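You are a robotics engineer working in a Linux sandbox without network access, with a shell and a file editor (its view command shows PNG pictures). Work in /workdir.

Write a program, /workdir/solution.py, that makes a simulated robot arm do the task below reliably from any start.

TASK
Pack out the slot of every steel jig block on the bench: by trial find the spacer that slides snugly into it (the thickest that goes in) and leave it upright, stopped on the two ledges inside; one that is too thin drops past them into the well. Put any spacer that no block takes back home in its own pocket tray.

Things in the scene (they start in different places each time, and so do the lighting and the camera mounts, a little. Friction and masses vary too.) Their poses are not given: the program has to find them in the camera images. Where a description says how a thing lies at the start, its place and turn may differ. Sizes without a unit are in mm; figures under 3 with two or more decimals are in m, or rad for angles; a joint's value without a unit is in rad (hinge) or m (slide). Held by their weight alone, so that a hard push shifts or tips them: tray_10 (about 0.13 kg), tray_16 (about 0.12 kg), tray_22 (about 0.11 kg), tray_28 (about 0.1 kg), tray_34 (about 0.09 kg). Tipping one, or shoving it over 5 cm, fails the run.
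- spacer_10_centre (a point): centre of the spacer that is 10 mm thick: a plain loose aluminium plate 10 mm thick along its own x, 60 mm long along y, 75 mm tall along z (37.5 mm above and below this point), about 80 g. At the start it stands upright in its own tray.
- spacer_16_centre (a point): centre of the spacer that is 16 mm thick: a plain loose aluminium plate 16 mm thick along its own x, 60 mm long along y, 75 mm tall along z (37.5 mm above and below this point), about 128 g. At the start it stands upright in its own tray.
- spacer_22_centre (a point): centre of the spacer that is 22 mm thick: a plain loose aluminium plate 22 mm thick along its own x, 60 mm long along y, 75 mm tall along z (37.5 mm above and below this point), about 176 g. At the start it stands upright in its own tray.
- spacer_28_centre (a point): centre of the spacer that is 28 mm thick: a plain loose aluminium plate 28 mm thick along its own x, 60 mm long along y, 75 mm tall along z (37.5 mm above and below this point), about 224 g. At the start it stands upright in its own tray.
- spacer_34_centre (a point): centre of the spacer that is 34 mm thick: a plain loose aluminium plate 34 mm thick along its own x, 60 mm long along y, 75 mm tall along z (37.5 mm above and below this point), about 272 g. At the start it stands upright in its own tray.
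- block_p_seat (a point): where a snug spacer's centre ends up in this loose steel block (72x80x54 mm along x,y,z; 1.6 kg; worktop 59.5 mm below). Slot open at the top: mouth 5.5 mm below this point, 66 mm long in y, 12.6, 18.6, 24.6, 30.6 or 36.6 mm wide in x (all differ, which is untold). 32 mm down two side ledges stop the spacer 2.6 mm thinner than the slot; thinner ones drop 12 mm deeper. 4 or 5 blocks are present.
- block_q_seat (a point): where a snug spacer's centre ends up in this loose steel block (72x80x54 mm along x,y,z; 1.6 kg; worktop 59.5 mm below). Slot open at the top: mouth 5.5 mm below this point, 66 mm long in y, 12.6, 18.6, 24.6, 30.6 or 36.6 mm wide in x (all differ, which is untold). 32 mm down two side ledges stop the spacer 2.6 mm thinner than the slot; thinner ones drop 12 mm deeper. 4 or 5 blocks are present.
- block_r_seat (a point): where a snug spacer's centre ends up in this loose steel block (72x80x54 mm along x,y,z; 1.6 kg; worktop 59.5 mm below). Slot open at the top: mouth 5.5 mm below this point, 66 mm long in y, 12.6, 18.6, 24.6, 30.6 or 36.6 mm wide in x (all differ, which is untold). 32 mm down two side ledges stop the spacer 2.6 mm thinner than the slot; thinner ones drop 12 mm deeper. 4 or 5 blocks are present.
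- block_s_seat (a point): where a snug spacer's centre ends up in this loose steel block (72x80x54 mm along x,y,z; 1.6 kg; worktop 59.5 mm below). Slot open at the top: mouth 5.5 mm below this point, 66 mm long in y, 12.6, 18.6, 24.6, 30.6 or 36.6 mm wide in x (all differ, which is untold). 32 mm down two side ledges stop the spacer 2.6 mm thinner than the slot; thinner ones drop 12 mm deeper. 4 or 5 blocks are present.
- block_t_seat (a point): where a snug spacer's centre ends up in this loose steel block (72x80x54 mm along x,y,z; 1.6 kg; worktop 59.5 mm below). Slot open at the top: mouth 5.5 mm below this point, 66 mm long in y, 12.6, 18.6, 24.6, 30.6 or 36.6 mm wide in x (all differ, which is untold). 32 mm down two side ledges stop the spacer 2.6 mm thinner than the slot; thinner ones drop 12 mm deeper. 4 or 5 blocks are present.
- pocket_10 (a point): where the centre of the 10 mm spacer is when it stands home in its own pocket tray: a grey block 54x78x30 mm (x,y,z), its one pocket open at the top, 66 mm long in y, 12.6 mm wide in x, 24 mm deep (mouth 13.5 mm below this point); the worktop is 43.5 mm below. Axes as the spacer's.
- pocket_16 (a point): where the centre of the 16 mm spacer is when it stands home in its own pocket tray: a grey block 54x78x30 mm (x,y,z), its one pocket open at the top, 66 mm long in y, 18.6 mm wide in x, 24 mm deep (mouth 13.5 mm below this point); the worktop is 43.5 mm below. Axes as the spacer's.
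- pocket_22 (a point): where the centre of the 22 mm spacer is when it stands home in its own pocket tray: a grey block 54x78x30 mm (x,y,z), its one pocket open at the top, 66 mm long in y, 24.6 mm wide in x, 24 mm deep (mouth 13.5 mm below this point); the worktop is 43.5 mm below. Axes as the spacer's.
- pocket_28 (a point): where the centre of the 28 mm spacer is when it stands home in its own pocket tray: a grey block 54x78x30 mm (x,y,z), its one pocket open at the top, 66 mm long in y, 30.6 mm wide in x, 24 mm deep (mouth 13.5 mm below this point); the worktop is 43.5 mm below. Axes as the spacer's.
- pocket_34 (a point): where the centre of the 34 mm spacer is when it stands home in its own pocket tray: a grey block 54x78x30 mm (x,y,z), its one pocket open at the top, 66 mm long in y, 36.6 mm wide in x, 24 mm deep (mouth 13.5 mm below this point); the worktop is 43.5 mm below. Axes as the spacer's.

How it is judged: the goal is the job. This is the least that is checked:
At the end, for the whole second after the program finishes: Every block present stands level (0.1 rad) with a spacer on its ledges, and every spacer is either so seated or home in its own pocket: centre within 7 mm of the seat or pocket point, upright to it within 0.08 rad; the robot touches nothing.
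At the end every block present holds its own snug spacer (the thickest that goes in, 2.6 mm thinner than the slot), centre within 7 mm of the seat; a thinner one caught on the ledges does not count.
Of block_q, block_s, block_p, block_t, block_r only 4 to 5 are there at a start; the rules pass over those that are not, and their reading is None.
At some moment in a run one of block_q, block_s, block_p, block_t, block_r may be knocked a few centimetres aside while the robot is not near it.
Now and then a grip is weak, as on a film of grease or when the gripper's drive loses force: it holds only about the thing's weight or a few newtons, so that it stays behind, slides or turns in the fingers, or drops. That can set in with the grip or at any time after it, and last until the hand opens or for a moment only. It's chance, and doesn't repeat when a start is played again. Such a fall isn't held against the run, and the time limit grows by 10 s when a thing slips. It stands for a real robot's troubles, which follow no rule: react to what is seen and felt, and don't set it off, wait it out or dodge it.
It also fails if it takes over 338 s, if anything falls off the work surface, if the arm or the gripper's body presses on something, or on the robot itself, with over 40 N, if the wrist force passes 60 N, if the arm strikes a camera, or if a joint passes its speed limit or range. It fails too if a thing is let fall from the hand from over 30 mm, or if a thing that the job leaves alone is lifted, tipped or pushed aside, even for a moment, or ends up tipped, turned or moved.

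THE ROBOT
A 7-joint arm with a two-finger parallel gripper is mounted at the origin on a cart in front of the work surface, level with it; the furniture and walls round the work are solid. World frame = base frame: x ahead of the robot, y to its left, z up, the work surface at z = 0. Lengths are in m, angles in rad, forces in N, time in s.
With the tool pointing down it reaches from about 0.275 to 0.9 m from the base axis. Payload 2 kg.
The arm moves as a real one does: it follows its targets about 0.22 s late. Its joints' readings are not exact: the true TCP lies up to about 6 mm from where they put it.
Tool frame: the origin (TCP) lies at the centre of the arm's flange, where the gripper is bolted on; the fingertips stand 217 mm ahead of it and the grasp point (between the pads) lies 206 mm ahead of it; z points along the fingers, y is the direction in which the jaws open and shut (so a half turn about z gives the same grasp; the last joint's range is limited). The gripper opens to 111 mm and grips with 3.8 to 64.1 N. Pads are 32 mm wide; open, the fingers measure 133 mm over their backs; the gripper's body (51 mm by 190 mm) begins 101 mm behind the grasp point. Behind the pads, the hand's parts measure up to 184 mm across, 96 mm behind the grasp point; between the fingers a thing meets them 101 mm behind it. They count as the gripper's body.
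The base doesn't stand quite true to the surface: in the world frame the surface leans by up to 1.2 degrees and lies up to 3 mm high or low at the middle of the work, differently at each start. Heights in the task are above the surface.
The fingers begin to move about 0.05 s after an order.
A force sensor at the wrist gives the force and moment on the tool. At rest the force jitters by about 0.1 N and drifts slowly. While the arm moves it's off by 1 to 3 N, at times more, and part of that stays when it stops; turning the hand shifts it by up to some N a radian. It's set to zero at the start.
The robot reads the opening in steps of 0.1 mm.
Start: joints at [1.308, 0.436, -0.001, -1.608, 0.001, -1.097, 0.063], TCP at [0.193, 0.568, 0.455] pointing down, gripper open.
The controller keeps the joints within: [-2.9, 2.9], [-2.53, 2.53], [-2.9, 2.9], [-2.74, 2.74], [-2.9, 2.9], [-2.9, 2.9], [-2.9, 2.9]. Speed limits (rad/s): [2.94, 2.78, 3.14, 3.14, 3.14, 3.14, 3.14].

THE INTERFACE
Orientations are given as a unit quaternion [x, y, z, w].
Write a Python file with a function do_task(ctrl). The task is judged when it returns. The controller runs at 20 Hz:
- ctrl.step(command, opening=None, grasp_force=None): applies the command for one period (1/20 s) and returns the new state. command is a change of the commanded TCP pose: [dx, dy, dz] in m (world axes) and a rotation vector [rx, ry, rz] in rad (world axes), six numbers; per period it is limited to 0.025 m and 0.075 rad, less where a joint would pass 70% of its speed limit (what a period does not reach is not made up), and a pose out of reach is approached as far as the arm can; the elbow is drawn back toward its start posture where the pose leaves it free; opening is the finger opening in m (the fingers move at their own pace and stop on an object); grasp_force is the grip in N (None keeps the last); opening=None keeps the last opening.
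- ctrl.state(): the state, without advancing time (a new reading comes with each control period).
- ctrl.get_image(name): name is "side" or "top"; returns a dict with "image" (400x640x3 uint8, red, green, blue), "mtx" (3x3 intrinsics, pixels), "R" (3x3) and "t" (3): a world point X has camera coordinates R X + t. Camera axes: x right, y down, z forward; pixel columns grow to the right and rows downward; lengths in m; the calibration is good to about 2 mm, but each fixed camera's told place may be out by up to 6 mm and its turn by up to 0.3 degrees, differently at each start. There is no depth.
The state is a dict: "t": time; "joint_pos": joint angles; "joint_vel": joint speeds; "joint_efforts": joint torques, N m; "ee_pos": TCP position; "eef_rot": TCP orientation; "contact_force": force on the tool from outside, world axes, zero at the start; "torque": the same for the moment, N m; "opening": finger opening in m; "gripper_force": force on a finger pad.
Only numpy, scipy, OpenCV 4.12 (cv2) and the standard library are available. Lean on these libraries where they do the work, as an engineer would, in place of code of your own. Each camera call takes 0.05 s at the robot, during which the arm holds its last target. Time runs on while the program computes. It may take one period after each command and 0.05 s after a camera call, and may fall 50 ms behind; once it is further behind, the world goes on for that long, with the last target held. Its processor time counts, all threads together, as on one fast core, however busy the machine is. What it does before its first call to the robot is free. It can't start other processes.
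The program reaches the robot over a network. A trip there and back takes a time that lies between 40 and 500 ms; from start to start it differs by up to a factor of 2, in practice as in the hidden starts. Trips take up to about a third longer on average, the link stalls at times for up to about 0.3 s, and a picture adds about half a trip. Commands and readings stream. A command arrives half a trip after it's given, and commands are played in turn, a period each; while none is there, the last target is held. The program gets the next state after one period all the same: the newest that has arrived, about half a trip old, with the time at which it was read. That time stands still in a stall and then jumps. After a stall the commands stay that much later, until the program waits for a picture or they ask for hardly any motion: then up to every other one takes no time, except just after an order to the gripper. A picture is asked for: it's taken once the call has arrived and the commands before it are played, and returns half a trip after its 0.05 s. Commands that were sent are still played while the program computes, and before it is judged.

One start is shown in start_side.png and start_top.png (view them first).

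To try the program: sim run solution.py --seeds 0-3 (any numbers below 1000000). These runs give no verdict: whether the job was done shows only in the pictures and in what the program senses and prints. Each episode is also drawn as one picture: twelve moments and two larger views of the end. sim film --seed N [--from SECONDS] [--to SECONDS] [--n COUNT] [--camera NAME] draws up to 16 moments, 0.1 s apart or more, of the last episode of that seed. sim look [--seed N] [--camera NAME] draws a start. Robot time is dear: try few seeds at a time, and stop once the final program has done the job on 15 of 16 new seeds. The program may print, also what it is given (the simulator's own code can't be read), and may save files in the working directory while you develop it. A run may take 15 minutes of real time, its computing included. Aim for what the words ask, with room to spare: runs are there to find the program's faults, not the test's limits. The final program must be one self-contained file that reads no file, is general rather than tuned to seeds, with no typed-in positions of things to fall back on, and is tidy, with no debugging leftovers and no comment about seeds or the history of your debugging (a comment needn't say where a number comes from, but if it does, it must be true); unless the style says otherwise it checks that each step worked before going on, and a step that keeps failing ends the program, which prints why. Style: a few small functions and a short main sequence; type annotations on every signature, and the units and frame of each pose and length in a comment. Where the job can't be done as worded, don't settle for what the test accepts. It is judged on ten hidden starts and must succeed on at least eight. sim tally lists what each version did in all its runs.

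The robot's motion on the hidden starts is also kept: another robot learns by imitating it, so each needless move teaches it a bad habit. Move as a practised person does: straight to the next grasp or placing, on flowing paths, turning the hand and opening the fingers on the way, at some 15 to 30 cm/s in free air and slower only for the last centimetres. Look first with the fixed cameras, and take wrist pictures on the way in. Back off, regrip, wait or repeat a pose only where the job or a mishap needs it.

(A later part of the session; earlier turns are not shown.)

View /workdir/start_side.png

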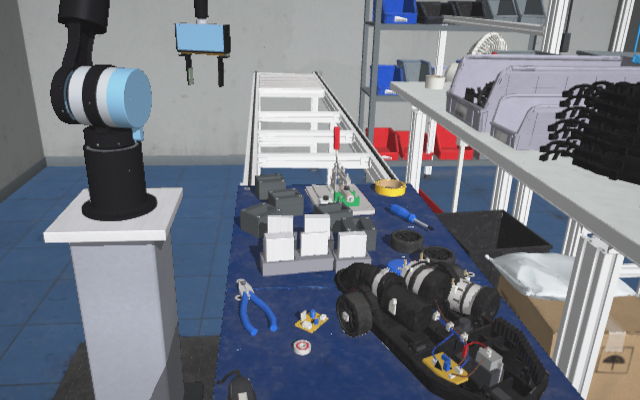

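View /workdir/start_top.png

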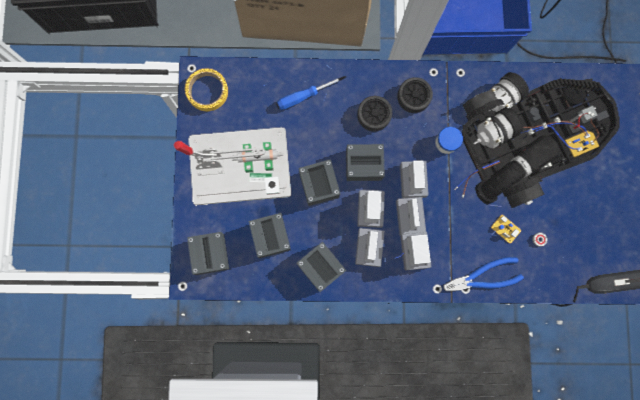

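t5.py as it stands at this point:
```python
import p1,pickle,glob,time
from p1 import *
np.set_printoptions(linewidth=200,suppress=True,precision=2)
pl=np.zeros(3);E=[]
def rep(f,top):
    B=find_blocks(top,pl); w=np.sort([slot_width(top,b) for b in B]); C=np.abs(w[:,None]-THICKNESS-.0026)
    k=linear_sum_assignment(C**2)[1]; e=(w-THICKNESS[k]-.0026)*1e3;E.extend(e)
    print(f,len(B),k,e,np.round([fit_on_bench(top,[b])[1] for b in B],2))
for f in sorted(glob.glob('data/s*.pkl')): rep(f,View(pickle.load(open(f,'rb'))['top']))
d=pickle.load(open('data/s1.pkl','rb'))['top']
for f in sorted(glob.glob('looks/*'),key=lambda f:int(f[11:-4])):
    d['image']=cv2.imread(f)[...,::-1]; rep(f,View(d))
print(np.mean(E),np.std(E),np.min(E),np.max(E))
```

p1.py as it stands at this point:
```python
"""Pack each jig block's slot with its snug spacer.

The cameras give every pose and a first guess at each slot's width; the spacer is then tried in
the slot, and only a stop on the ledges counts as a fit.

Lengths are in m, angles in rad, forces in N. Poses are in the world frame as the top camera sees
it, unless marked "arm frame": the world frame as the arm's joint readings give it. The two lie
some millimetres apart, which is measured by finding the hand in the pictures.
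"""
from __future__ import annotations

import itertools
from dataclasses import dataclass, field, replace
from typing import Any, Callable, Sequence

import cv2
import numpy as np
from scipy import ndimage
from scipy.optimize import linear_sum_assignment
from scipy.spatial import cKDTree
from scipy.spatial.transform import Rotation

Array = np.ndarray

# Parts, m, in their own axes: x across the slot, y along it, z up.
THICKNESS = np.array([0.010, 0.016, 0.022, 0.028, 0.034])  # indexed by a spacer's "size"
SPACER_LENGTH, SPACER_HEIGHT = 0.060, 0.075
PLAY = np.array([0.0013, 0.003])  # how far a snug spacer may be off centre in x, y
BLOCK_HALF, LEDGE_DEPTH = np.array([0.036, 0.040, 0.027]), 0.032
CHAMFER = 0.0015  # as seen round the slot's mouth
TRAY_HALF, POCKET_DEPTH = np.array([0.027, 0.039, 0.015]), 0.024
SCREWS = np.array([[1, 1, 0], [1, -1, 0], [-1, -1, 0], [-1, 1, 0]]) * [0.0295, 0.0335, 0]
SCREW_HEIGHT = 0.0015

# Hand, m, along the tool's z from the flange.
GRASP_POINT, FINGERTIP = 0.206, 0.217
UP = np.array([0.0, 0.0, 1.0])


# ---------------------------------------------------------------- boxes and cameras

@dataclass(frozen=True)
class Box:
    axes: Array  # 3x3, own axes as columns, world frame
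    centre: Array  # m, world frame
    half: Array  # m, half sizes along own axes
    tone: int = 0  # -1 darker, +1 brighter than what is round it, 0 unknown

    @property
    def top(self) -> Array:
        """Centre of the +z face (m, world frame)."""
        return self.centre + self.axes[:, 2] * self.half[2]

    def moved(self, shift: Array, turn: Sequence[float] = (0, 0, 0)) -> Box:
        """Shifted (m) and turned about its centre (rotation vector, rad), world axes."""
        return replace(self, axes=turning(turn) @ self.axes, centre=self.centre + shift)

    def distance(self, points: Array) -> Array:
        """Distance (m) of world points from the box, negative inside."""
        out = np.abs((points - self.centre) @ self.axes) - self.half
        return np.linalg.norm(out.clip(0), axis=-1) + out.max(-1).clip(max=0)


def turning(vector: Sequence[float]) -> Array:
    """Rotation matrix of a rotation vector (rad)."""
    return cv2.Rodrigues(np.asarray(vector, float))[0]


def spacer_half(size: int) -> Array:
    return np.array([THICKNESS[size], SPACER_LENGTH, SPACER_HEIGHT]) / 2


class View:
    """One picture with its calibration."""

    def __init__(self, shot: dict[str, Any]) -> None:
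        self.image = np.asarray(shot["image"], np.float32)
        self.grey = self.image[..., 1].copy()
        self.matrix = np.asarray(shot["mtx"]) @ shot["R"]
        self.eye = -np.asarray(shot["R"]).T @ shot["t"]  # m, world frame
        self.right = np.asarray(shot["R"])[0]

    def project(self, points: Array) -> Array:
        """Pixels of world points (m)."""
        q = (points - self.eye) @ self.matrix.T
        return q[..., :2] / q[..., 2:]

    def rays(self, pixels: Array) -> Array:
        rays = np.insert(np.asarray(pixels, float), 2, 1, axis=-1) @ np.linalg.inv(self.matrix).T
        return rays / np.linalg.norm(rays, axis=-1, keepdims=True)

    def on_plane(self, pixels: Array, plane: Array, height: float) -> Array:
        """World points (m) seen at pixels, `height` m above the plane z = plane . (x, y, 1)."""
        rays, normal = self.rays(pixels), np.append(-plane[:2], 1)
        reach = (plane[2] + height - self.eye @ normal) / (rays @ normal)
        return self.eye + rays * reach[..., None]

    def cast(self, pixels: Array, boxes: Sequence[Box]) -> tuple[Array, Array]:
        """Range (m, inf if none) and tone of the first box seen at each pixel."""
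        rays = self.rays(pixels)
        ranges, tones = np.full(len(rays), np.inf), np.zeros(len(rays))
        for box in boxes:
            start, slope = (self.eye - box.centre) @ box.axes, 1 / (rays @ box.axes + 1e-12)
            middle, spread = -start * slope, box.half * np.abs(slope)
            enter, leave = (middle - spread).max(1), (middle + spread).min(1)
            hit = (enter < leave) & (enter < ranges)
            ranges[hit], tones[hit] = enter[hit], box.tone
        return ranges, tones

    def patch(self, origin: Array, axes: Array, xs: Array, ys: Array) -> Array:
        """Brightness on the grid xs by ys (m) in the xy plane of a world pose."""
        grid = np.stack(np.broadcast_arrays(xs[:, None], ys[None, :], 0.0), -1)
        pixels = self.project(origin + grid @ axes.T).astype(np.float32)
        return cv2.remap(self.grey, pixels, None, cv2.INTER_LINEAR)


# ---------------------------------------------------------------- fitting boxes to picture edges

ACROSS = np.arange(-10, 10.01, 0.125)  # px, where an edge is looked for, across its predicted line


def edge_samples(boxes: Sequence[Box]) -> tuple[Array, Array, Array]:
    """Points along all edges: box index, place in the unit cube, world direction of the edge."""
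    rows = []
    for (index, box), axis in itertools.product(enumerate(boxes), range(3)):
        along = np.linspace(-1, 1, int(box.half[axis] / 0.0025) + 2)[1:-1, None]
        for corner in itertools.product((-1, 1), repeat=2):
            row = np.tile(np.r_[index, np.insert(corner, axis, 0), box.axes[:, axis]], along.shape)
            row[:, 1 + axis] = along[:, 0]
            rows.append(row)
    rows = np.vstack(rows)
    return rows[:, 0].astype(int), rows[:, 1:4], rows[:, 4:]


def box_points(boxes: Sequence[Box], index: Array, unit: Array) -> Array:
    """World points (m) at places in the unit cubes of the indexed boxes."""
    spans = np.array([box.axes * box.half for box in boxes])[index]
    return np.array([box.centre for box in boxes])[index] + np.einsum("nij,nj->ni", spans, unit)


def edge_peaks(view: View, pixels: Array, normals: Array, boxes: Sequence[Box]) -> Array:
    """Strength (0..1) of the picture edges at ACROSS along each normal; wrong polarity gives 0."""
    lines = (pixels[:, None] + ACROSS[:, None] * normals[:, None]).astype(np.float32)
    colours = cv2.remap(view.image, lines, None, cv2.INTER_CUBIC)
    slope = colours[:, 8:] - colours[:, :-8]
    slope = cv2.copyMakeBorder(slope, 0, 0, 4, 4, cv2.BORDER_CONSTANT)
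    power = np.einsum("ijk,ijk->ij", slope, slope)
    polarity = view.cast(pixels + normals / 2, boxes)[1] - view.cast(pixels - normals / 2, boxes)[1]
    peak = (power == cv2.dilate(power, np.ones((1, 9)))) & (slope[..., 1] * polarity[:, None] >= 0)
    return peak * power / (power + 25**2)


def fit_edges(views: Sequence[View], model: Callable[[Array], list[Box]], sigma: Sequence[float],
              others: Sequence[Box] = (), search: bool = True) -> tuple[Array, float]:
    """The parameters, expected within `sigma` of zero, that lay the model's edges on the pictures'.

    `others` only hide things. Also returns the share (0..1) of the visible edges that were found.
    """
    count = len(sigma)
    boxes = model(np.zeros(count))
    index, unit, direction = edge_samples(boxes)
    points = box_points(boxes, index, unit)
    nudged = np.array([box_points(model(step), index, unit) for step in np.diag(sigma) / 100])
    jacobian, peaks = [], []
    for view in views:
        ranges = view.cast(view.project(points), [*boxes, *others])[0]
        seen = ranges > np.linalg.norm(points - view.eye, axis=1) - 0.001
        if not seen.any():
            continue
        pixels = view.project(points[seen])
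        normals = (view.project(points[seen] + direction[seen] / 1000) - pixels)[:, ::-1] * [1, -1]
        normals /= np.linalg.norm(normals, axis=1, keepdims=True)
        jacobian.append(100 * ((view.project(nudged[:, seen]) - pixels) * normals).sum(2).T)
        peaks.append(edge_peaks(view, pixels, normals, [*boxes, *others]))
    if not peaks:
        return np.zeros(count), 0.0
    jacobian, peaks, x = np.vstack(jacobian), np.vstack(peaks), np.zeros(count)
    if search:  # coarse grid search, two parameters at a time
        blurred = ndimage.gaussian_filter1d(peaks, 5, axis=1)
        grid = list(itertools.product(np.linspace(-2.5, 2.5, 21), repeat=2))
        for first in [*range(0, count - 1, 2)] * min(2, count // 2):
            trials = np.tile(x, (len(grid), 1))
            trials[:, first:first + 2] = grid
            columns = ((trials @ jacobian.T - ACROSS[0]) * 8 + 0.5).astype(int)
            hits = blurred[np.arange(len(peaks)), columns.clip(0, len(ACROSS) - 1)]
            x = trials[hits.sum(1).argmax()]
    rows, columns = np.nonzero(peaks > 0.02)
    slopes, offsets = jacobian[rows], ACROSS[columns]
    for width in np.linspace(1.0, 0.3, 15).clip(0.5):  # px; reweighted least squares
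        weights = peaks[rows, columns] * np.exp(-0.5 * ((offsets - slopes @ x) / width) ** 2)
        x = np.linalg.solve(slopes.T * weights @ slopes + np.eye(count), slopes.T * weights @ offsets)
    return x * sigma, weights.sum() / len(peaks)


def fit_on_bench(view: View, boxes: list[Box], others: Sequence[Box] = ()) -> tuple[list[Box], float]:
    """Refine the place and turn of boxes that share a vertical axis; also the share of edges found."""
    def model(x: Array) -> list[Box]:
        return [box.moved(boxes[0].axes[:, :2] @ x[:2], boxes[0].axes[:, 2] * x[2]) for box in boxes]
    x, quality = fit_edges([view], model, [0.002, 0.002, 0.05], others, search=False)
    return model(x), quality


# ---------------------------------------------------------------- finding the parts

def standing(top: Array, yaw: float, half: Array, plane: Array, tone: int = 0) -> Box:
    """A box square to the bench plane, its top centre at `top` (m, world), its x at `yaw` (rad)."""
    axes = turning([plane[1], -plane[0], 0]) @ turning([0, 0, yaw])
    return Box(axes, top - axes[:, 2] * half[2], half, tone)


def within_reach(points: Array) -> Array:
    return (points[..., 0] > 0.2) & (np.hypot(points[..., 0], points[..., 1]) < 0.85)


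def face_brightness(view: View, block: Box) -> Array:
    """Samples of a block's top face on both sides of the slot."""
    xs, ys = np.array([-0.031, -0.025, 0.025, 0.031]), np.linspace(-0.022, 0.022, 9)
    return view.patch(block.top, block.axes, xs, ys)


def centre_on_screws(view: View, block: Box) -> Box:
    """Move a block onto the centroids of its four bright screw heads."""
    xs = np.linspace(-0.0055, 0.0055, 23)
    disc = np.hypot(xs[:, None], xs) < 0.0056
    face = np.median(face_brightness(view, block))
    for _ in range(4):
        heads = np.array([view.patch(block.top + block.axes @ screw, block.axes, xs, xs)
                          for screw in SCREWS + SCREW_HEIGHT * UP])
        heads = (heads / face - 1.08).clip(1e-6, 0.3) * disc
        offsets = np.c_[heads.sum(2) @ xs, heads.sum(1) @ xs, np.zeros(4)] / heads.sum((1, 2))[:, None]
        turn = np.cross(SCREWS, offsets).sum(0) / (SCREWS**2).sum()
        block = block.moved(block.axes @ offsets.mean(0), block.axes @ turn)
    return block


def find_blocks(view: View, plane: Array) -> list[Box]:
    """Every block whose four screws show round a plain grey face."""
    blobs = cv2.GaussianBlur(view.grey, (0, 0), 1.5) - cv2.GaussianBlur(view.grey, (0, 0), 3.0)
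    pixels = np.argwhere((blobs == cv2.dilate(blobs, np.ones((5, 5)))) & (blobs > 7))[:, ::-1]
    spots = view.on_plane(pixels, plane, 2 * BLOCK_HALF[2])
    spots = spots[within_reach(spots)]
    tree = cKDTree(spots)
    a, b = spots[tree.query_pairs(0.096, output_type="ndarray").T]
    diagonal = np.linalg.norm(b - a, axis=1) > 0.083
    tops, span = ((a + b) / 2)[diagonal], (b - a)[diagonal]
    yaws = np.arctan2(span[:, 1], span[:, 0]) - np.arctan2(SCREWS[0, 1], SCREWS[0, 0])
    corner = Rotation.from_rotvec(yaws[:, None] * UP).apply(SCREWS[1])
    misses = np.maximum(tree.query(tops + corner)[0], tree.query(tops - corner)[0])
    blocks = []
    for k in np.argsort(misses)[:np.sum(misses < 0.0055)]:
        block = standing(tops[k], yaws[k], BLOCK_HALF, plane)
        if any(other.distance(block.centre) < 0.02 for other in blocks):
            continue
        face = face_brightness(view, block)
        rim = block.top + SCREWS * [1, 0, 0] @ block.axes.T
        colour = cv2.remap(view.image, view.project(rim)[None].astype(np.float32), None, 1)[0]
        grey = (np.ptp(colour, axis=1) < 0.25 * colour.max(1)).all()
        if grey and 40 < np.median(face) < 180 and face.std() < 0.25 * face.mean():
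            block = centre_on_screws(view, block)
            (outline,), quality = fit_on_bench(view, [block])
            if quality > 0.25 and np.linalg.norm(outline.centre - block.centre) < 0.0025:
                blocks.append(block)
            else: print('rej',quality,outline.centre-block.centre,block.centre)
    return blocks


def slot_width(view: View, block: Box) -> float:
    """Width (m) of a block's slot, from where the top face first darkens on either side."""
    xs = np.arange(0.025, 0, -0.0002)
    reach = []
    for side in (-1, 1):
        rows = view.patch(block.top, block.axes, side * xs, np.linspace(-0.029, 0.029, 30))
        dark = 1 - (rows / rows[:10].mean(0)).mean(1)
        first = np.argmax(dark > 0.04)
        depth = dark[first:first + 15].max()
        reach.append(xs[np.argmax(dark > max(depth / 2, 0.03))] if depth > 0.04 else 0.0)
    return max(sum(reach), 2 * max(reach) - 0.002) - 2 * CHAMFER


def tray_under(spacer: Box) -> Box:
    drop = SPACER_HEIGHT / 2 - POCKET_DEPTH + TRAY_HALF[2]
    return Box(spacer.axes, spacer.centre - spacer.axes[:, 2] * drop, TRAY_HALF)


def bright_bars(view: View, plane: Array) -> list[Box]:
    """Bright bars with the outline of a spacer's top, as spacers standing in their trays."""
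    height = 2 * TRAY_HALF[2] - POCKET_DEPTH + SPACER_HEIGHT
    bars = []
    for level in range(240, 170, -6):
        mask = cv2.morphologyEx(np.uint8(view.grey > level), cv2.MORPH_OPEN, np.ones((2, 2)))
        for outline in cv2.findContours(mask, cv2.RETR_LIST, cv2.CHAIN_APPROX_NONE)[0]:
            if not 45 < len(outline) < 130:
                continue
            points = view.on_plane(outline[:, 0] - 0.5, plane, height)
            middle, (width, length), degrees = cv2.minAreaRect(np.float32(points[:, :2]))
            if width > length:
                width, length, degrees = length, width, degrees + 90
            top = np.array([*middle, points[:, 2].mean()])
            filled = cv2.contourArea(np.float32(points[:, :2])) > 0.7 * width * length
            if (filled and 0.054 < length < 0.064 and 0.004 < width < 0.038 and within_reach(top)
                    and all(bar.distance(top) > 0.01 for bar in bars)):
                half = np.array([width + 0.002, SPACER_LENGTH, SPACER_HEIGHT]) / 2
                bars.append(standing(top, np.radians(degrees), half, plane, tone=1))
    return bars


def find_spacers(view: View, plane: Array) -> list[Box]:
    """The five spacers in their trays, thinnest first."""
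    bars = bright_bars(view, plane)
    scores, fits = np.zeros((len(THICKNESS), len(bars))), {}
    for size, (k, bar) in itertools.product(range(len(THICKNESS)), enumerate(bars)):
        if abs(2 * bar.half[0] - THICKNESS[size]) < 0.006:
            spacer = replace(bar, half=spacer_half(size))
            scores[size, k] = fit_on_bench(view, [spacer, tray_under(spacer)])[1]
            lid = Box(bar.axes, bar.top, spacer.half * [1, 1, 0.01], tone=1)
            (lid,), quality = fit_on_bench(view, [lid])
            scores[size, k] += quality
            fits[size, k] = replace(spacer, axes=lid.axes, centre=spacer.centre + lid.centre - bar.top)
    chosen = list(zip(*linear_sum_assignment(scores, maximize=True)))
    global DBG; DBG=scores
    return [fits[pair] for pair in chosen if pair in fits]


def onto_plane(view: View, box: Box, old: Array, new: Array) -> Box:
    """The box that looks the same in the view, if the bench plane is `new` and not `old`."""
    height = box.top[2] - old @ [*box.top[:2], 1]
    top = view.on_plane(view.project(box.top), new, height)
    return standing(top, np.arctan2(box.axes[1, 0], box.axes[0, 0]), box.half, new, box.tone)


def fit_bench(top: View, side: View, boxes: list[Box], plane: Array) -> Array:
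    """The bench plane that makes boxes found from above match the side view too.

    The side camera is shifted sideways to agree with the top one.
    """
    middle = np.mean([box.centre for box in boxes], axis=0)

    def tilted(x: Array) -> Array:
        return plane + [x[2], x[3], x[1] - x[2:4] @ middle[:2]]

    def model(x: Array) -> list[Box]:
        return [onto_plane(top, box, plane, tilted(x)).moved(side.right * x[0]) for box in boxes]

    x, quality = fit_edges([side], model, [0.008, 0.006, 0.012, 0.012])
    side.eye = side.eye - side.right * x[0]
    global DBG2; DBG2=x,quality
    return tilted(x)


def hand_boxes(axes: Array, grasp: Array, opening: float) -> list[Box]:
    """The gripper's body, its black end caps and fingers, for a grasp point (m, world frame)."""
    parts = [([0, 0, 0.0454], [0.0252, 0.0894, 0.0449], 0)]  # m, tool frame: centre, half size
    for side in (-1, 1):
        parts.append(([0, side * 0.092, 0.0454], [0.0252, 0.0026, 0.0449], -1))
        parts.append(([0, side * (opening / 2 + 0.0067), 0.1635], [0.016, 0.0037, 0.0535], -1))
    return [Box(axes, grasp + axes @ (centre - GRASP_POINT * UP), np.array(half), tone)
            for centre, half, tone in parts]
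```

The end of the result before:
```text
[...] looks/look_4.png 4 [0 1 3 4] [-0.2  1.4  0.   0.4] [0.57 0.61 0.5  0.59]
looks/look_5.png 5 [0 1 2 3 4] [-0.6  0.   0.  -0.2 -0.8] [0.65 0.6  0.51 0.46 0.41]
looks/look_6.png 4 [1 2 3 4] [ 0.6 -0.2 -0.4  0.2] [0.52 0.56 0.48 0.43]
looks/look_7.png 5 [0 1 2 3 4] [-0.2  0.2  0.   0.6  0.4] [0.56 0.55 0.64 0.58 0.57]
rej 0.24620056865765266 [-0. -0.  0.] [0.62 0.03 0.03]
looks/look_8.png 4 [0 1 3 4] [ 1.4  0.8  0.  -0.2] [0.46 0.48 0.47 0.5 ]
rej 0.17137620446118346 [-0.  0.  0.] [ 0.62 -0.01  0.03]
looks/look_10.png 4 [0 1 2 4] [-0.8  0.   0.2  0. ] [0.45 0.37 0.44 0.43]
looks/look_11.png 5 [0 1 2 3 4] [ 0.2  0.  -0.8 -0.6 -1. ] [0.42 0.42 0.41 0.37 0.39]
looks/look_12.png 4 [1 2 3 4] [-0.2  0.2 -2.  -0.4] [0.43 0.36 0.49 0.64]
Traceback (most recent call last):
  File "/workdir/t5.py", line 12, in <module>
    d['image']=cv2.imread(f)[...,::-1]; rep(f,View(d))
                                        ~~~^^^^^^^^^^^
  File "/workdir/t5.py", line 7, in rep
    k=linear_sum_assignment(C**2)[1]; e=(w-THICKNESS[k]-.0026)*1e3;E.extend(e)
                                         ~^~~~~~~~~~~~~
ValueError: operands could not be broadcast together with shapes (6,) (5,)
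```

```bash
cd /workdir; cat > t5.py <<'E'
import p1,pickle,glob,time
from p1 import *
np.set_printoptions(linewidth=200,suppress=True,precision=2)
pl=np.zeros(3);F=[]
def rep(f,top):
    B=find_blocks(top,pl)
    for b in B:
        fa=face_brightness(top,b); xs=np.linspace(-.002,.002,5)
        h=[top.patch(b.top+b.axes@s,b.axes,xs,xs).mean()/np.median(fa) for s in SCREWS]
        F.append([len(B),*b.centre[:2],fit_on_bench(top,[b])[1],np.median(fa),fa.std()/fa.mean(),min(h),slot_width(top,b)*1e3])
    if len(B) not in(4,5): print(f,len(B))
for f in sorted(glob.glob('data/s*.pkl')): rep(f,View(pickle.load(open(f,'rb'))['top']))
d=pickle.load(open('data/s1.pkl','rb'))['top']
for f in sorted(glob.glob('looks/*'),key=lambda f:int(f[11:-4])):
    d['image']=cv2.imread(f)[...,::-1]; rep(f,View(d))
F=np.array(F); bad=(F[:,1]>.53)&(F[:,2]>-.07)
print(F[bad]);print(F[~bad].min(0),F[~bad].max(0)); e=(F[~bad,-1]-12.6+3)%6-3; print(e.mean(),e.std(),np.sort(e)[[0,1,2,-3,-2,-1]])
E
python3 t5.py | grep -v rej
```

```text
looks/look_13.png 6
looks/look_14.png 6
[[  6.     0.62  -0.04   0.3  181.56   0.16   1.04   7.4 ]]
[ 4.    0.38 -0.38  0.27 98.34  0.01  0.94 11.4 ] [  6.     0.7    0.13   0.69 167.56   0.19   1.73  44.  ]
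0.023076923077058303 0.8373630379534958 [-2.8 -2.8 -2.4  2.   2.   2.2]
```

```bash
cd /workdir; python3 - <<'E'
s=open('p1.py').read()
a=s.index("def face_brightness");b=s.index("def slot_width")
s=s[:a]+'''def centre_on_screws(view: View, block: Box) -> tuple[Box, float]:
    """The block moved onto its four screw heads, and the faintest head's contrast (0..1)."""
    xs = np.linspace(-0.0055, 0.0055, 23)
    radius = np.hypot(xs[:, None], xs)
    disc, surround = radius < 0.0056, np.abs(radius - 0.0055) < 0.0005
    for _ in range(4):
        heads = np.array([view.patch(block.top + block.axes @ screw, block.axes, xs, xs)
                          for screw in SCREWS + SCREW_HEIGHT * UP])
        heads /= np.median(heads[:, surround], axis=1)[:, None, None] + 1e-6
        heads = (heads - 1.06).clip(1e-6, 0.3) / 0.3 * disc
        offsets = np.c_[heads.sum(2) @ xs, heads.sum(1) @ xs, np.zeros(4)]
        offsets /= heads.sum((1, 2))[:, None]
        turn = np.cross(SCREWS, offsets).sum(0) / (SCREWS**2).sum()
        block = block.moved(block.axes @ offsets.mean(0), block.axes @ turn)
    return block, heads[:, radius < 0.0035].mean(1).min()


def find_blocks(view: View, plane: Array) -> list[Box]:
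    """Every block whose four screws show at the corners of a grey face."""
    blobs = cv2.GaussianBlur(view.grey, (0, 0), 1.5) - cv2.GaussianBlur(view.grey, (0, 0), 3.0)
    pixels = np.argwhere((blobs == cv2.dilate(blobs, np.ones((5, 5)))) & (blobs > 7))[:, ::-1]
    spots = view.on_plane(pixels, plane, 2 * BLOCK_HALF[2])
    spots = spots[within_reach(spots)]
    tree = cKDTree(spots)
    a, b = spots[tree.query_pairs(0.096, output_type="ndarray").T]
    diagonal = np.linalg.norm(b - a, axis=1) > 0.083
    tops, span = ((a + b) / 2)[diagonal], (b - a)[diagonal]
    yaws = np.arctan2(span[:, 1], span[:, 0]) - np.arctan2(SCREWS[0, 1], SCREWS[0, 0])
    corner = Rotation.from_rotvec(yaws[:, None] * UP).apply(SCREWS[1])
    misses = np.maximum(tree.query(tops + corner)[0], tree.query(tops - corner)[0])
    blocks = []
    for k in np.argsort(misses)[:np.sum(misses < 0.0055)]:
        block = standing(tops[k], yaws[k], BLOCK_HALF, plane)
        beside_slot = view.project(block.top + SCREWS * [1, 0.4, 0] @ block.axes.T)
        colour = cv2.remap(view.image, np.float32(beside_slot[None]), None, cv2.INTER_LINEAR)[0]
        grey = (np.ptp(colour, axis=1) < 0.25 * colour.max(1)).all() and 40 < colour.mean() < 190
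        if grey and all(other.distance(block.centre) > 0.02 for other in blocks):
            block, contrast = centre_on_screws(view, block)
            if contrast > 0.3 and fit_on_bench(view, [block])[1] > 0.2:
                blocks.append(block)
    return blocks


'''+s[b:]
open('p1.py','w').write(s)
s=open('t5.py').read()
a=s.index("        fa=");b=s.index("    if len(B)")
s=s[:a]+"        F.append([len(B),*b.centre[:2],fit_on_bench(top,[b])[1],centre_on_screws(top,b)[1],slot_width(top,b)*1e3])\n"+s[b:]+"print(F[np.argsort(F[:,4])[:8]],len(F))"
open('t5.py','w').write(s)
E
python3 t5.py; sed -i 's/contrast > 0.3/contrast > 0.05/' p1.py; python3 t5.py;  sed -i 's/contrast > 0.05/contrast > 0.3/' p1.py
```

```text
data/s33.pkl 3
looks/look_34.png 2
[]
[ 2.    0.38 -0.38  0.31  0.3  11.6 ] [ 5.    0.7   0.13  0.69  0.97 37.8 ]
0.005240174672624487 0.8507733748356452 [-2.8 -2.8 -2.8  2.   2.   2.2]
[[ 5.    0.44 -0.04  0.67  0.3  37.  ]
 [ 5.    0.44 -0.04  0.67  0.3  36.8 ]
 [ 3.    0.47 -0.09  0.69  0.31 18.2 ]
 [ 3.    0.68 -0.16  0.58  0.34 31.  ]
 [ 5.    0.61 -0.17  0.51  0.35 12.2 ]
 [ 2.    0.4   0.02  0.59  0.36 13.  ]
 [ 5.    0.61 -0.17  0.5   0.36 12.4 ]
 [ 5.    0.49 -0.14  0.42  0.38 12.8 ]] 229
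looks/look_18.png 6
[]
[ 4.    0.38 -0.38  0.22  0.   11.6 ] [ 6.    0.7   0.13  0.69  0.97 44.  ]
-0.0008547008545660307 0.8620186729783635 [-2.8 -2.8 -2.8  2.   2.   2.2]
[[ 5.    0.43 -0.32  0.37  0.   44.  ]
 [ 6.    0.51 -0.33  0.22  0.04 40.2 ]
 [ 4.    0.42 -0.1   0.56  0.27 18.  ]
 [ 4.    0.44  0.04  0.69  0.28 12.8 ]
 [ 5.    0.44 -0.04  0.67  0.3  37.  ]
 [ 5.    0.44 -0.04  0.67  0.3  36.8 ]
 [ 4.    0.47 -0.09  0.69  0.31 18.2 ]
 [ 4.    0.63 -0.18  0.45  0.34 30.6 ]] 234
```

```bash
cd /workdir; sed -i 's/contrast > 0.3/contrast > 0.16/; /global DBG/d' p1.py; sed -i 's/    x, quality = fit_edges(\[side\], model/    x, _ = fit_edges([side], model/' p1.py
cat > p2.py <<'E'


# ---------------------------------------------------------------- the scene

class Failure(Exception):
    """The job cannot go on; the message says why."""


@dataclass
class Scene:
    plane: Array  # the bench: z = plane . (x, y, 1), m, world frame
    side_eye: Array  # m, world frame: the side camera's place, made to agree with the top camera
    blocks: list[Box]
    misfit: Array  # block by size: how badly the spacer suits the slot; inf once ruled out
    spacers: list[Box]  # by size
    trays: list[Box]  # by size
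    packed: dict[int, int] = field(default_factory=dict)  # block -> size of the spacer seated in it

    def boxes(self, but: int | None = None) -> list[Box]:
        """Every known part, leaving out one size of spacer."""
        return [*self.blocks, *self.trays, *(s for k, s in enumerate(self.spacers) if k != but)]

    def next_trial(self) -> tuple[int, int]:
        """The empty block with the shortest carry, and the size most likely to suit it."""
        try:
            sizes = linear_sum_assignment(self.misfit)[1]
        except ValueError:
            raise Failure("a block has taken none of the spacers") from None
        trials = [(k, int(size)) for k, size in enumerate(sizes) if k not in self.packed]
        return min(trials, key=lambda t: self.blocks[t[0]].distance(self.spacers[t[1]].centre))

    def track_blocks(self, top: View) -> None:
        """Follow any block that shows in a new place; hidden ones stay as they were."""
        for found in find_blocks(top, self.plane):
            gaps = [np.linalg.norm(found.centre - block.centre) for block in self.blocks]
            k = int(np.argmin(gaps))
            askew = abs(found.axes[:, 0] @ self.blocks[k].axes[:, 1])
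            if gaps[k] < 0.08 and (gaps[k] > 0.0015 or askew > 0.025):
                print('MOVED', k, gaps[k], askew)
                self.blocks[k] = found
                if k in self.packed:
                    self.spacers[self.packed[k]] = seated(found, self.packed[k], LEDGE_DEPTH)


def seated(holder: Box, size: int, depth: float) -> Box:
    """A spacer standing `depth` m deep in a block's slot or a tray's pocket."""
    centre = holder.top + holder.axes[:, 2] * (SPACER_HEIGHT / 2 - depth)
    return Box(holder.axes, centre, spacer_half(size), tone=1)


def survey(ctrl: Any) -> Scene:
    """Find the bench, blocks, spacers and trays with both cameras."""
    for _ in range(3):
        top, side, level = View(ctrl.get_image("top")), View(ctrl.get_image("side")), np.zeros(3)
        blocks, spacers = find_blocks(top, level), find_spacers(top, level)
        if len(spacers) == len(THICKNESS) and len(blocks) in (4, 5):
            break
    else:
        raise Failure(f"found {len(blocks)} blocks and {len(spacers)} spacers")
    plane = fit_bench(top, side, [*blocks, *spacers, *map(tray_under, spacers)], level)
    blocks = [onto_plane(top, block, level, plane) for block in blocks]
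    spacers = [onto_plane(top, spacer, level, plane) for spacer in spacers]
    widths = np.array([slot_width(top, block) for block in blocks])
    misfit = (widths[:, None] - THICKNESS - 2 * PLAY[0]) ** 2
    print('plane', plane, 'widths', widths)
    return Scene(plane, side.eye, blocks, misfit, spacers, [tray_under(s) for s in spacers])


# ---------------------------------------------------------------- the arm

PERIOD = 0.05  # s
FAST, NEAR = 0.28, 0.12  # m/s: in free air, and beside things
TURN_RATE = 1.2  # rad/s
GRIP = 12.0  # N; light, so that a spacer that meets something slides in the pads at about 24 N
BITE = 0.021  # m from a spacer's top down to the grasp point
CLEAR = 0.125  # m above the bench: a carried spacer or the fingertips pass over everything


@dataclass(frozen=True)
class Pose:
    axes: Array  # 3x3, tool axes as columns, world frame
    point: Array  # m, the grasp point

    def shifted(self, shift: Array) -> Pose:
        return Pose(self.axes, self.point + shift)


class Slipped(Exception):
    """The spacer is no longer between the fingers."""


class Arm:
    """Streams poses to the robot, and keeps the offset from the arm frame to the world frame."""

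    def __init__(self, ctrl: Any) -> None:
        self.ctrl, self.state = ctrl, ctrl.state()
        self.target = self.reading()  # arm frame
        self.sightings: list[Array] = []  # rows: arm-frame x, y, then the offset there in x, y, z
        self.bias = np.zeros(3)  # m, world frame: what touch has added to the sightings
        self.holding: float | None = None  # m, the opening on the held spacer

    def reading(self) -> Pose:
        """The hand as last reported (arm frame)."""
        axes = Rotation.from_quat(self.state["eef_rot"]).as_matrix()
        return Pose(axes, self.state["ee_pos"] + GRASP_POINT * axes[:, 2])

    def offset(self, point: Array) -> Array:
        """World minus arm frame (m) at a point: a ridge regression on the sightings."""
        if not self.sightings:
            return np.zeros(3)
        rows = np.array(self.sightings)
        middle = rows.mean(0)
        places, offsets = np.hsplit(rows - middle, [2])
        slope = np.linalg.solve(places.T @ places + 0.08**2 * np.eye(2), places.T @ offsets)
        return middle[2:] + (point[:2] - middle[:2]) @ slope + self.bias

    def in_world(self, pose: Pose) -> Pose:
        return pose.shifted(self.offset(pose.point))

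    def step(self, pose: Pose | None = None, opening: float | None = None) -> None:
        """One period toward a pose (arm frame), or holding still."""
        old, new = self.target, pose or self.target
        shift = new.point - old.point - GRASP_POINT * (new.axes - old.axes)[:, 2]
        turn = Rotation.from_matrix(new.axes @ old.axes.T).as_rotvec()
        self.state, self.target = self.ctrl.step(np.r_[shift, turn], opening, GRIP), new
        if self.holding is not None and self.state["opening"] < self.holding - 0.004:
            self.holding = None
            raise Slipped

    def wait(self, seconds: float, opening: float | None = None) -> None:
        for _ in range(round(seconds / PERIOD)):
            self.step(opening=opening)

    def glide(self, legs: Sequence[tuple[Pose, float]], opening: float | None = None) -> None:
        """One smooth move through (world pose, speed in m/s) legs, with the corners rounded.

        The fingers go to `opening` (m) once the first leg is behind.
        """
        start, knots, times = self.target, [np.r_[self.target.point, 0, 0, 0]], [0.0]
        for pose, speed in legs:
            turn = Rotation.from_matrix(pose.axes @ start.axes.T).as_rotvec()
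            knots.append(np.r_[pose.point - self.offset(pose.point), turn])
            shift, turn = np.linalg.norm((knots[-1] - knots[-2]).reshape(2, 3), axis=1)
            times.append(times[-1] + max(shift / speed, turn / TURN_RATE, 1e-3))
        window = np.hanning(11 if times[-1] > 0.4 else 6)[1:-1]
        ticks = np.arange(2 - len(window), times[-1] / PERIOD + len(window)) * PERIOD
        path = np.transpose([np.convolve(np.interp(ticks, times, column), window / window.sum(), "valid")
                             for column in np.transpose(knots)])
        for tick, row in zip(ticks[len(window) // 2:], path):
            self.step(Pose(turning(row[3:]) @ start.axes, row[:3]), opening if tick > times[1] else None)

    def look(self, name: str, scene: Scene) -> View:
        view = View(self.ctrl.get_image(name))
        if name == "side":
            view.eye = scene.side_eye
        self.state = self.ctrl.state()
        return view

    def boxes(self, shift: Array | float = 0.0) -> list[Box]:
        """The hand where it is believed to be, plus a shift (m, world frame)."""
        pose = self.in_world(self.reading())
        return hand_boxes(pose.axes, pose.point + shift, self.state["opening"])

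    def sight(self, top: View, side: View | None = None) -> bool:
        """Find the hand in the pictures, and note the offset. Height needs the side view."""
        shift, point = np.zeros(3), self.reading().point
        if side is not None:
            shift[:2] = fit_edges([top], lambda x: self.boxes([*x, 0]), [0.007] * 2)[0]
            x, quality = fit_edges([side], lambda x: self.boxes(shift + [x[0], 0, x[1]]), [0.003, 0.007])
            shift[2] = x[1]
            print('side', x, quality)
            if quality < 0.3:
                return False
        x, quality = fit_edges([top], lambda x: self.boxes(shift + [*x, 0]), [0.002] * 2)
        shift[:2] += x
        print('sight', point, (self.offset(point) + shift) * 1e3, shift * 1e3, quality)
        good = quality > 0.15 and np.linalg.norm(x) < 0.003
        if good:
            self.sightings.append(np.r_[point[:2], self.offset(point) - self.bias + shift])
        return good

    def easiest(self, poses: Sequence[Pose]) -> Pose:
        """Of equal poses, the one with the least turn that keeps the last joint off its limits."""
        def cost(pose: Pose) -> float:
            turn = Rotation.from_matrix(pose.axes @ self.target.axes.T).magnitude()
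            twist = np.arccos(pose.axes[:2, 0] @ pose.point[:2] / np.linalg.norm(pose.point[:2]))
            return turn + 10 * max(twist - 2.2, 0)
        return min(poses, key=cost)


def over_the_top(arm: Arm, scene: Scene, goal: Pose, hang: float) -> list[tuple[Pose, float]]:
    """Legs up, across and down to a world pose, for a load reaching `hang` m below the grasp point."""
    here = arm.in_world(arm.target)
    level = scene.plane @ [*goal.point[:2], 1] + CLEAR + hang
    up, over = (pose.shifted(UP * max(level - pose.point[2], 0)) for pose in (here, goal))
    return [(up, 0.2), (over, FAST), (goal.shifted(UP * 0.02), 0.2), (goal, NEAR)]


# ---------------------------------------------------------------- picking and seating

HALF_TURN = np.diag([-1.0, -1.0, 1.0])


def grasp_from_above(arm: Arm, spacer: Box) -> Pose:
    """The world pose that takes an upright spacer by its faces."""
    axes = spacer.axes @ np.array([[0, 1, 0], [1, 0, 0], [0, 0, -1.0]])
    point = spacer.top - BITE * spacer.axes[:, 2]
    return arm.easiest([Pose(axes, point), Pose(axes @ HALF_TURN, point)])


def calibrate(arm: Arm, scene: Scene, size: int) -> None:
    """Stop above the first spacer and find the hand with both cameras."""
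    grasp = grasp_from_above(arm, scene.spacers[size])
    arm.step(opening=THICKNESS[size] + 0.024)
    for height in (0.065, 0.09, 0.12):
        arm.glide([(grasp.shifted(UP * (height + 0.02)), FAST), (grasp.shifted(UP * height), NEAR)])
        arm.wait(0.15)
        side = arm.look("side", scene)
        if arm.sight(arm.look("top", scene), side):
            return
    raise Failure("the hand cannot be found in the pictures")


def pick(arm: Arm, scene: Scene, size: int) -> Box:
    """Grasp a spacer; returns it in the tool frame, with the grasp point as origin."""
    spacer = scene.spacers[size]
    grasp = grasp_from_above(arm, spacer)
    legs = over_the_top(arm, scene, grasp, FINGERTIP - GRASP_POINT)
    above = np.linalg.norm((arm.target.point - grasp.point)[:2]) < 0.02
    arm.glide(legs[2 * above:], THICKNESS[size] + 0.024)
    arm.wait(0.15)
    arm.wait(0.25, opening=0.0)
    top = arm.look("top", scene)
    arm.sight(top)
    scene.track_blocks(top)
    for _ in range(20):
        if abs(arm.state["opening"] - THICKNESS[size]) < 0.002:
            break
        arm.step()
    else:
        raise Slipped
    arm.holding, hand = arm.state["opening"], arm.in_world(arm.reading())
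    return Box(grasp.axes.T @ spacer.axes, (spacer.centre - hand.point) @ hand.axes * [1, 0, 1],
               spacer.half, tone=1)


def holding_at(held: Box, spacer: Box) -> list[Pose]:
    """The two world poses that put the held spacer (tool frame) where `spacer` is."""
    turns = (spacer.axes @ held.axes.T, spacer.axes @ HALF_TURN @ held.axes.T)
    return [Pose(axes, spacer.centre - axes @ held.centre) for axes in turns]


TOUCH = 9.0  # N along the slot that means the spacer has stopped on something
DOUBT = 0.0025  # m, how well the heights of rim and ledges are known
LEAD = 0.004  # m the command may run ahead of the reading where a touch is expected


def lower(arm: Arm, mouth: Pose, down: Array, floor: float) -> tuple[float, Array] | None:
    """Lower the spacer from `mouth` (arm frame), creeping at the rim and at `floor` (m deep).

    Returns the depth (m) at which it stopped and the load it met (N, then N m, world axes),
    or None if it went on past the floor.
    """
    sent, speed, loads = (arm.target.point - mouth.point) @ down, 0.0, []
    while len(loads) < 200:
        depth = (arm.reading().point - mouth.point) @ down
        loads.append(np.r_[arm.state["contact_force"], arm.state["torque"]])
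        if -loads[-1][:3] @ down > TOUCH:
            return depth, loads[-1] - min(loads[-12:], key=lambda load: -load[:3] @ down)
        if depth > floor + 0.006:
            return None
        limit = max(depth, -DOUBT) + LEAD if depth < DOUBT else max(depth, floor - 0.001) + LEAD
        speed = min((min(limit, floor + 0.008) - sent) * 0.45 / PERIOD, speed + 0.025, 0.08)
        sent += max(speed, 0) * PERIOD
        arm.step(mouth.shifted(down * sent))
    raise Failure("the arm does not follow its commands")


def rim_likelihood(misses: Array, load: Array, pose: Pose, holder: Box, held: Box) -> Array:
    """How well each miss (m, spacer minus slot, slot axes) explains where the rim pushed back."""
    force, moment = load[:3] @ holder.axes, load[3:] @ holder.axes
    middle = (pose.axes @ (held.centre + GRASP_POINT * UP)) @ holder.axes - held.half[2] * UP
    moment = moment - np.cross(middle, force)
    contact = np.array([-moment[1], moment[0]]) / force[2]
    print('contact', contact * 1e3, force)
    over = np.abs(misses) > PLAY
    agrees = np.exp(-0.5 * ((held.half[:2] - np.sign(misses) * contact).clip(0) / [0.005, 0.01]) ** 2)
    return (over * (agrees + 0.05)).max(1) + 1e-3


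def feel_in(arm: Arm, holder: Box, held: Box, mouth: Pose, floor: float, tries: int) -> str:
    """Lower the spacer into a slot from its `mouth` pose (world), shifting it after each rim touch.

    Returns "seated", "sank" (nothing at the floor), "refused" (rim every time) or "caught".
    """
    down, aim = -holder.axes[:, 2], np.zeros(2)
    mouth = mouth.shifted(-arm.offset(mouth.point))
    errors = np.stack(np.meshgrid(*[np.arange(-0.009, 0.0091, 0.0003)] * 2), -1)  # m, slot axes
    belief = (1 + ((errors / [0.002, 0.003]) ** 2).sum(-1) / 2) ** -2.5
    for attempt in range(tries):
        pose = mouth.shifted(holder.axes[:, :2] @ aim)
        if attempt:
            clear = pose.shifted(arm.offset(pose.point) - down * DOUBT)
            arm.glide([(arm.in_world(arm.target).shifted(-down * (LEAD + DOUBT)), 0.04), (clear, 0.03)])
            while -arm.state["contact_force"] @ down > 2.0:
                arm.step()
        stop = lower(arm, pose, down, floor)
        print('lower', aim, stop, arm.state['t'])
        if stop is None:
            return "sank"
        depth, load = stop
        if abs(depth - floor) < 0.005:
            arm.bias -= 0.5 * holder.axes[:, 0] * aim[0]
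            return "seated"
        if abs(depth) > 0.006:
            return "caught"
        mouth = mouth.shifted(down * depth)
        misses = (errors + aim).reshape(-1, 2)
        belief *= rim_likelihood(misses, load, pose, holder, held).reshape(belief.shape)
        chance = ndimage.gaussian_filter(belief, PLAY[::-1] / 0.0004)
        aim = -errors.reshape(-1, 2)[chance.argmax()]
    return "refused"


def carry_in(arm: Arm, scene: Scene, held: Box, holder: Box, size: int, floor: float, tries: int) -> str:
    """Carry the held spacer to a block or tray and feel it in; returns as `feel_in`."""
    mouth = arm.easiest(holding_at(held, seated(holder, size, 0.0)))
    hang = (mouth.point - holder.top)[2]
    arm.glide(over_the_top(arm, scene, mouth.shifted(holder.axes[:, 2] * DOUBT), hang))
    return feel_in(arm, holder, held, mouth, floor, tries)


def release(arm: Arm, scene: Scene) -> None:
    """Let go, and use the moment for a look at the hand and the blocks."""
    opening, arm.holding = arm.holding + 0.016, None
    arm.wait(0.15, opening)
    top = arm.look("top", scene)
    arm.sight(top)
    scene.track_blocks(top)


def do_task(ctrl: Any) -> None:
    try:
        scene, arm = survey(ctrl), Arm(ctrl)
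        calibrate(arm, scene, scene.next_trial()[1])
        while len(scene.packed) < len(scene.blocks):
            block, size = scene.next_trial()
            print('TRIAL', block, size, arm.state['t'])
            held = pick(arm, scene, size)
            outcome = carry_in(arm, scene, held, scene.blocks[block], size, LEDGE_DEPTH, 5)
            if outcome != "seated":
                raise Failure(outcome)
            release(arm, scene)
            scene.packed[block] = size
            scene.spacers[size] = seated(scene.blocks[block], size, LEDGE_DEPTH)
        arm.glide([(arm.in_world(arm.target).shifted(UP * 0.08), 0.2)])
    except (Failure, Slipped) as failure:
        print("stopped:", repr(failure), arm.state['t'])
        arm.glide([(arm.in_world(arm.target).shifted(UP * 0.06), 0.2)]); arm.wait(1)
        arm.glide([(Pose(arm.target.axes, np.array([.35,.3,.25])), 0.25)]); arm.wait(.5); ctrl.get_image('top'); ctrl.get_image('side')
E
cat > wrap.py <<'E'

import pickle as _p, time as _t
np.set_printoptions(precision=4,suppress=True,linewidth=200)
_main=do_task
class _C:
    def __init__(s,c): s.c=c; s.log=[]; s.pics=[]
    def state(s): return s.c.state()
    def step(s,cmd,opening=None,grasp_force=None):
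        r=s.c.step(cmd,opening,grasp_force); s.log.append(dict(r,cmd=cmd,o=opening)); return r
    def get_image(s,n):
        r=s.c.get_image(n); s.pics.append((n,r,s.c.state(),len(s.log))); return r
def do_task(ctrl):
    c=_C(ctrl)
    try: _main(c)
    finally:
        n=f'data/r{_t.time_ns()%10**13//10**8}.pkl'; print('log',n); _p.dump((c.log,c.pics),open(n,'wb'))
E
cat p1.py p2.py wrap.py > dev.py; time sim run dev.py --seeds 0-1
```

```text
seed 0: ran (35.31 s, 0.11 s of it while the program computed)
  peaks (forces smoothed over 0.04 s; joint_speed as a share of its limit): {'wrist_N': 25.11, 'joint_speed': 0.52}
  printed:
    plane [-0.0026  0.0112  0.0039] widths [0.0304 0.0364 0.0128 0.02  ]
    side [0.0004 0.0049] 0.6312692259533786
    sight [ 0.4392 -0.1621  0.1266] [4.463  0.1201 4.8625] [4.463  0.1201 4.8625] 0.41192779670959806
    TRIAL 0 3 4.2083
    sight [ 0.4346 -0.1631  0.0567] [ 5.0713 -0.3309  4.8625] [ 0.6083 -0.451   0.    ] 0.4011503739102734
    lower [0. 0.] (np.float64(0.033335339984265765), array([-1.2413,  2.3579, 15.8761,  0.6753,  0.3711,  0.001 ])) 9.5833
    sight [ 0.6511 -0.2769  0.0669] [ 5.2016 -1.6605  4.8625] [ 0.4754 -1.5854  0.    ] 0.3494603799990643
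    TRIAL 1 4 9.9417
    sight [ 0.5207 -0.1696  0.0573] [ 4.7513 -0.5124  4.8625] [-0.1503  0.0876  0.    ] 0.37368074949103064
    lower [0. 0.] (np.float64(1.1931560544117892e-05), array([-3.6582,  1.6834, 20.7593,  0.3709,  0.7317,  0.0236])) 15.85
    contact [-10.2289   8.4008] [ 3.3174 -2.538  20.7297]
    lower [0.0021 0.    ] (np.float64(0.0006130789633485927), array([-3.0201,  1.0506, 19.7828,  0.3687,  0.4689,  0.0572])) 16.7417
    contact [-16.9314   1.3796] [ 2.7999 -1.7916 19.7619]
    lower [0.0042 0.    ] (np.float64(0.03224719590801071), array([-1.3196,  1.6391, 26.7619,  0.3852,  0.5772,  0.0067])) 18.7833
    sight [0.4426 0.0912 0.073 ] [6.5732 0.4647 4.8613] [ 0.0749 -0.467   0.    ] 0.5859640561483861
    TRIAL 3 1 19.1
    sight [ 0.3955 -0.3712  0.0554] [ 3.5558 -0.7539  4.8613] [-3.4432 -0.8675  0.    ] 0.397082847685957
    lower [0. 0.] (np.float64(0.0011280648284859634), array([-1.2339,  1.4215, 10.375 ,  0.1871,  0.2965, -0.0259])) 26.3667
    contact [-0.7818 21.2138] [ 1.0719 -1.6745 10.3553]
    lower [ 0.0021 -0.0009] (np.float64(-0.0013809603908183647), array([-1.9423, -0.775 , 12.2239, -0.0453,  0.5931,  0.042 ])) 27.4583
    contact [  5.1187 -10.3833] [ 2.0351  0.4027 12.2268]
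    lower [-0.0012 -0.0036] (np.float64(0.007654829055238957), array([-2.0376,  3.5421, 10.2746,  0.619 ,  0.507 ,  0.0258])) 28.9167
    stopped: Failure('caught') 28.9167
    log data/r22428.pkl
seed 1: ran (46.28 s, 0.14 s of it while the program computed)
  peaks (forces smoothed over 0.04 s; joint_speed as a share of its limit): {'wrist_N': 22.98, 'joint_speed': 0.44}
  printed:
    plane [-0.017   0.0022  0.0031] widths [0.0262 0.0314 0.019  0.0368 0.0126]
    side [-0.0005  0.0015] 0.6415390168323328
    sight [ 0.4096 -0.2657  0.1208] [-3.1114  6.0885  1.5439] [-3.1114  6.0885  1.5439] 0.3159871906459042
    TRIAL 2 1 4.6667
    sight [ 0.4125 -0.2722  0.0541] [-2.875   5.8608  1.5439] [ 0.2364 -0.2277  0.    ] 0.2979796699571297
    lower [0. 0.] (np.float64(0.0008393992259396057), array([-0.9083,  1.7906, 15.6264,  0.4614,  0.1532,  0.0059])) 9.2417
    contact [-9.4099  2.9242] [ 0.8057 -2.0152 15.6047]
    lower [0.0021 0.    ] (np.float64(0.032421377603639216), array([-1.7255,  2.498 , 23.4617,  0.5773,  0.5826, -0.0187])) 11.0417
    sight [ 0.4658 -0.1635  0.0655] [-2.1841  5.2354  1.5268] [-0.2117 -0.9485  0.    ] 0.44008636948282553
    TRIAL 0 2 11.375
    sight [ 0.6044 -0.3846  0.0516] [-3.0119  5.7014  1.5268] [-1.0589 -0.3838  0.    ] 0.38531552834880495
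    lower [0. 0.] (np.float64(0.0005186577622654711), array([-1.4838,  1.2437, 13.4653,  0.3276,  0.299 ,  0.0004])) 17.7
    contact [-10.9925  -0.2645] [ 1.8558 -1.0543 13.4352]
    lower [0.0021 0.    ] (np.float64(0.03198525756501589), array([-1.1971,  2.7492, 16.5852,  0.2946, -0.1733, -0.004 ])) 19.5
    sight [ 0.6589 -0.2759  0.0636] [-1.9313  7.1372  1.5088] [0.0126 2.0721 0.    ] 0.34390229092520663
    TRIAL 4 0 19.8583
    sight [ 0.5381 -0.2988  0.0521] [-2.5456  5.9108  1.5088] [-1.0354 -0.1511  0.    ] 0.39896402306206935
    lower [0. 0.] (np.float64(0.0008494362794515049), array([-1.0856,  1.4473, 10.8437,  0.2785,  0.4304,  0.0062])) 25.3833
    contact [-8.371  10.4748] [ 1.6251  1.0663 10.8204]
    lower [0.0021 0.    ] (np.float64(0.032220674716729784), array([-2.5304,  1.9412, 23.4965,  0.5722,  0.6158, -0.0066])) 27.4333
    sight [ 0.6095 -0.1704  0.0631] [-1.7186  5.7503  1.5041] [-0.0916  0.5979  0.    ] 0.42600983998170167
    TRIAL 3 4 27.8667
    sight [ 0.4444 -0.3834  0.0546] [-3.197   5.5472  1.5041] [-1.8867  0.9553  0.    ] 0.37596142750651274
    lower [0. 0.] (np.float64(0.03260078141356728), array([-1.4794,  2.2024, 25.3404,  0.4884,  0.5075, -0.0934])) 34.7917
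    sight [ 0.4428 -0.0439  0.0683] [-1.5939  6.0394  1.5041] [-1.2775  1.2511  0.    ] 0.5991322936574849
    TRIAL 1 3 35.1167
    sight [ 0.5235 -0.3835  0.0522] [-2.6259  5.6941  1.5041] [-0.5679  0.7046  0.    ] 0.3247457617123316
    lower [0. 0.] (np.float64(0.032854525374926544), array([-1.7469,  0.0143, 24.2225, -0.0444,  0.7714,  0.0397])) 43.4917
    sight [0.4565 0.0876 0.0667] [-1.9833  6.4616  1.5041] [-1.4443  0.894   0.    ] 0.639388590396354
    log data/r22592.pkl
seed 0 drawn, picture: /workdir/pics/film_15_0.png
seed 1 drawn, picture: /workdir/pics/film_15_1.png
2 run

real	0m54.743s
user	0m0.048s
sys	0m0.000s
```

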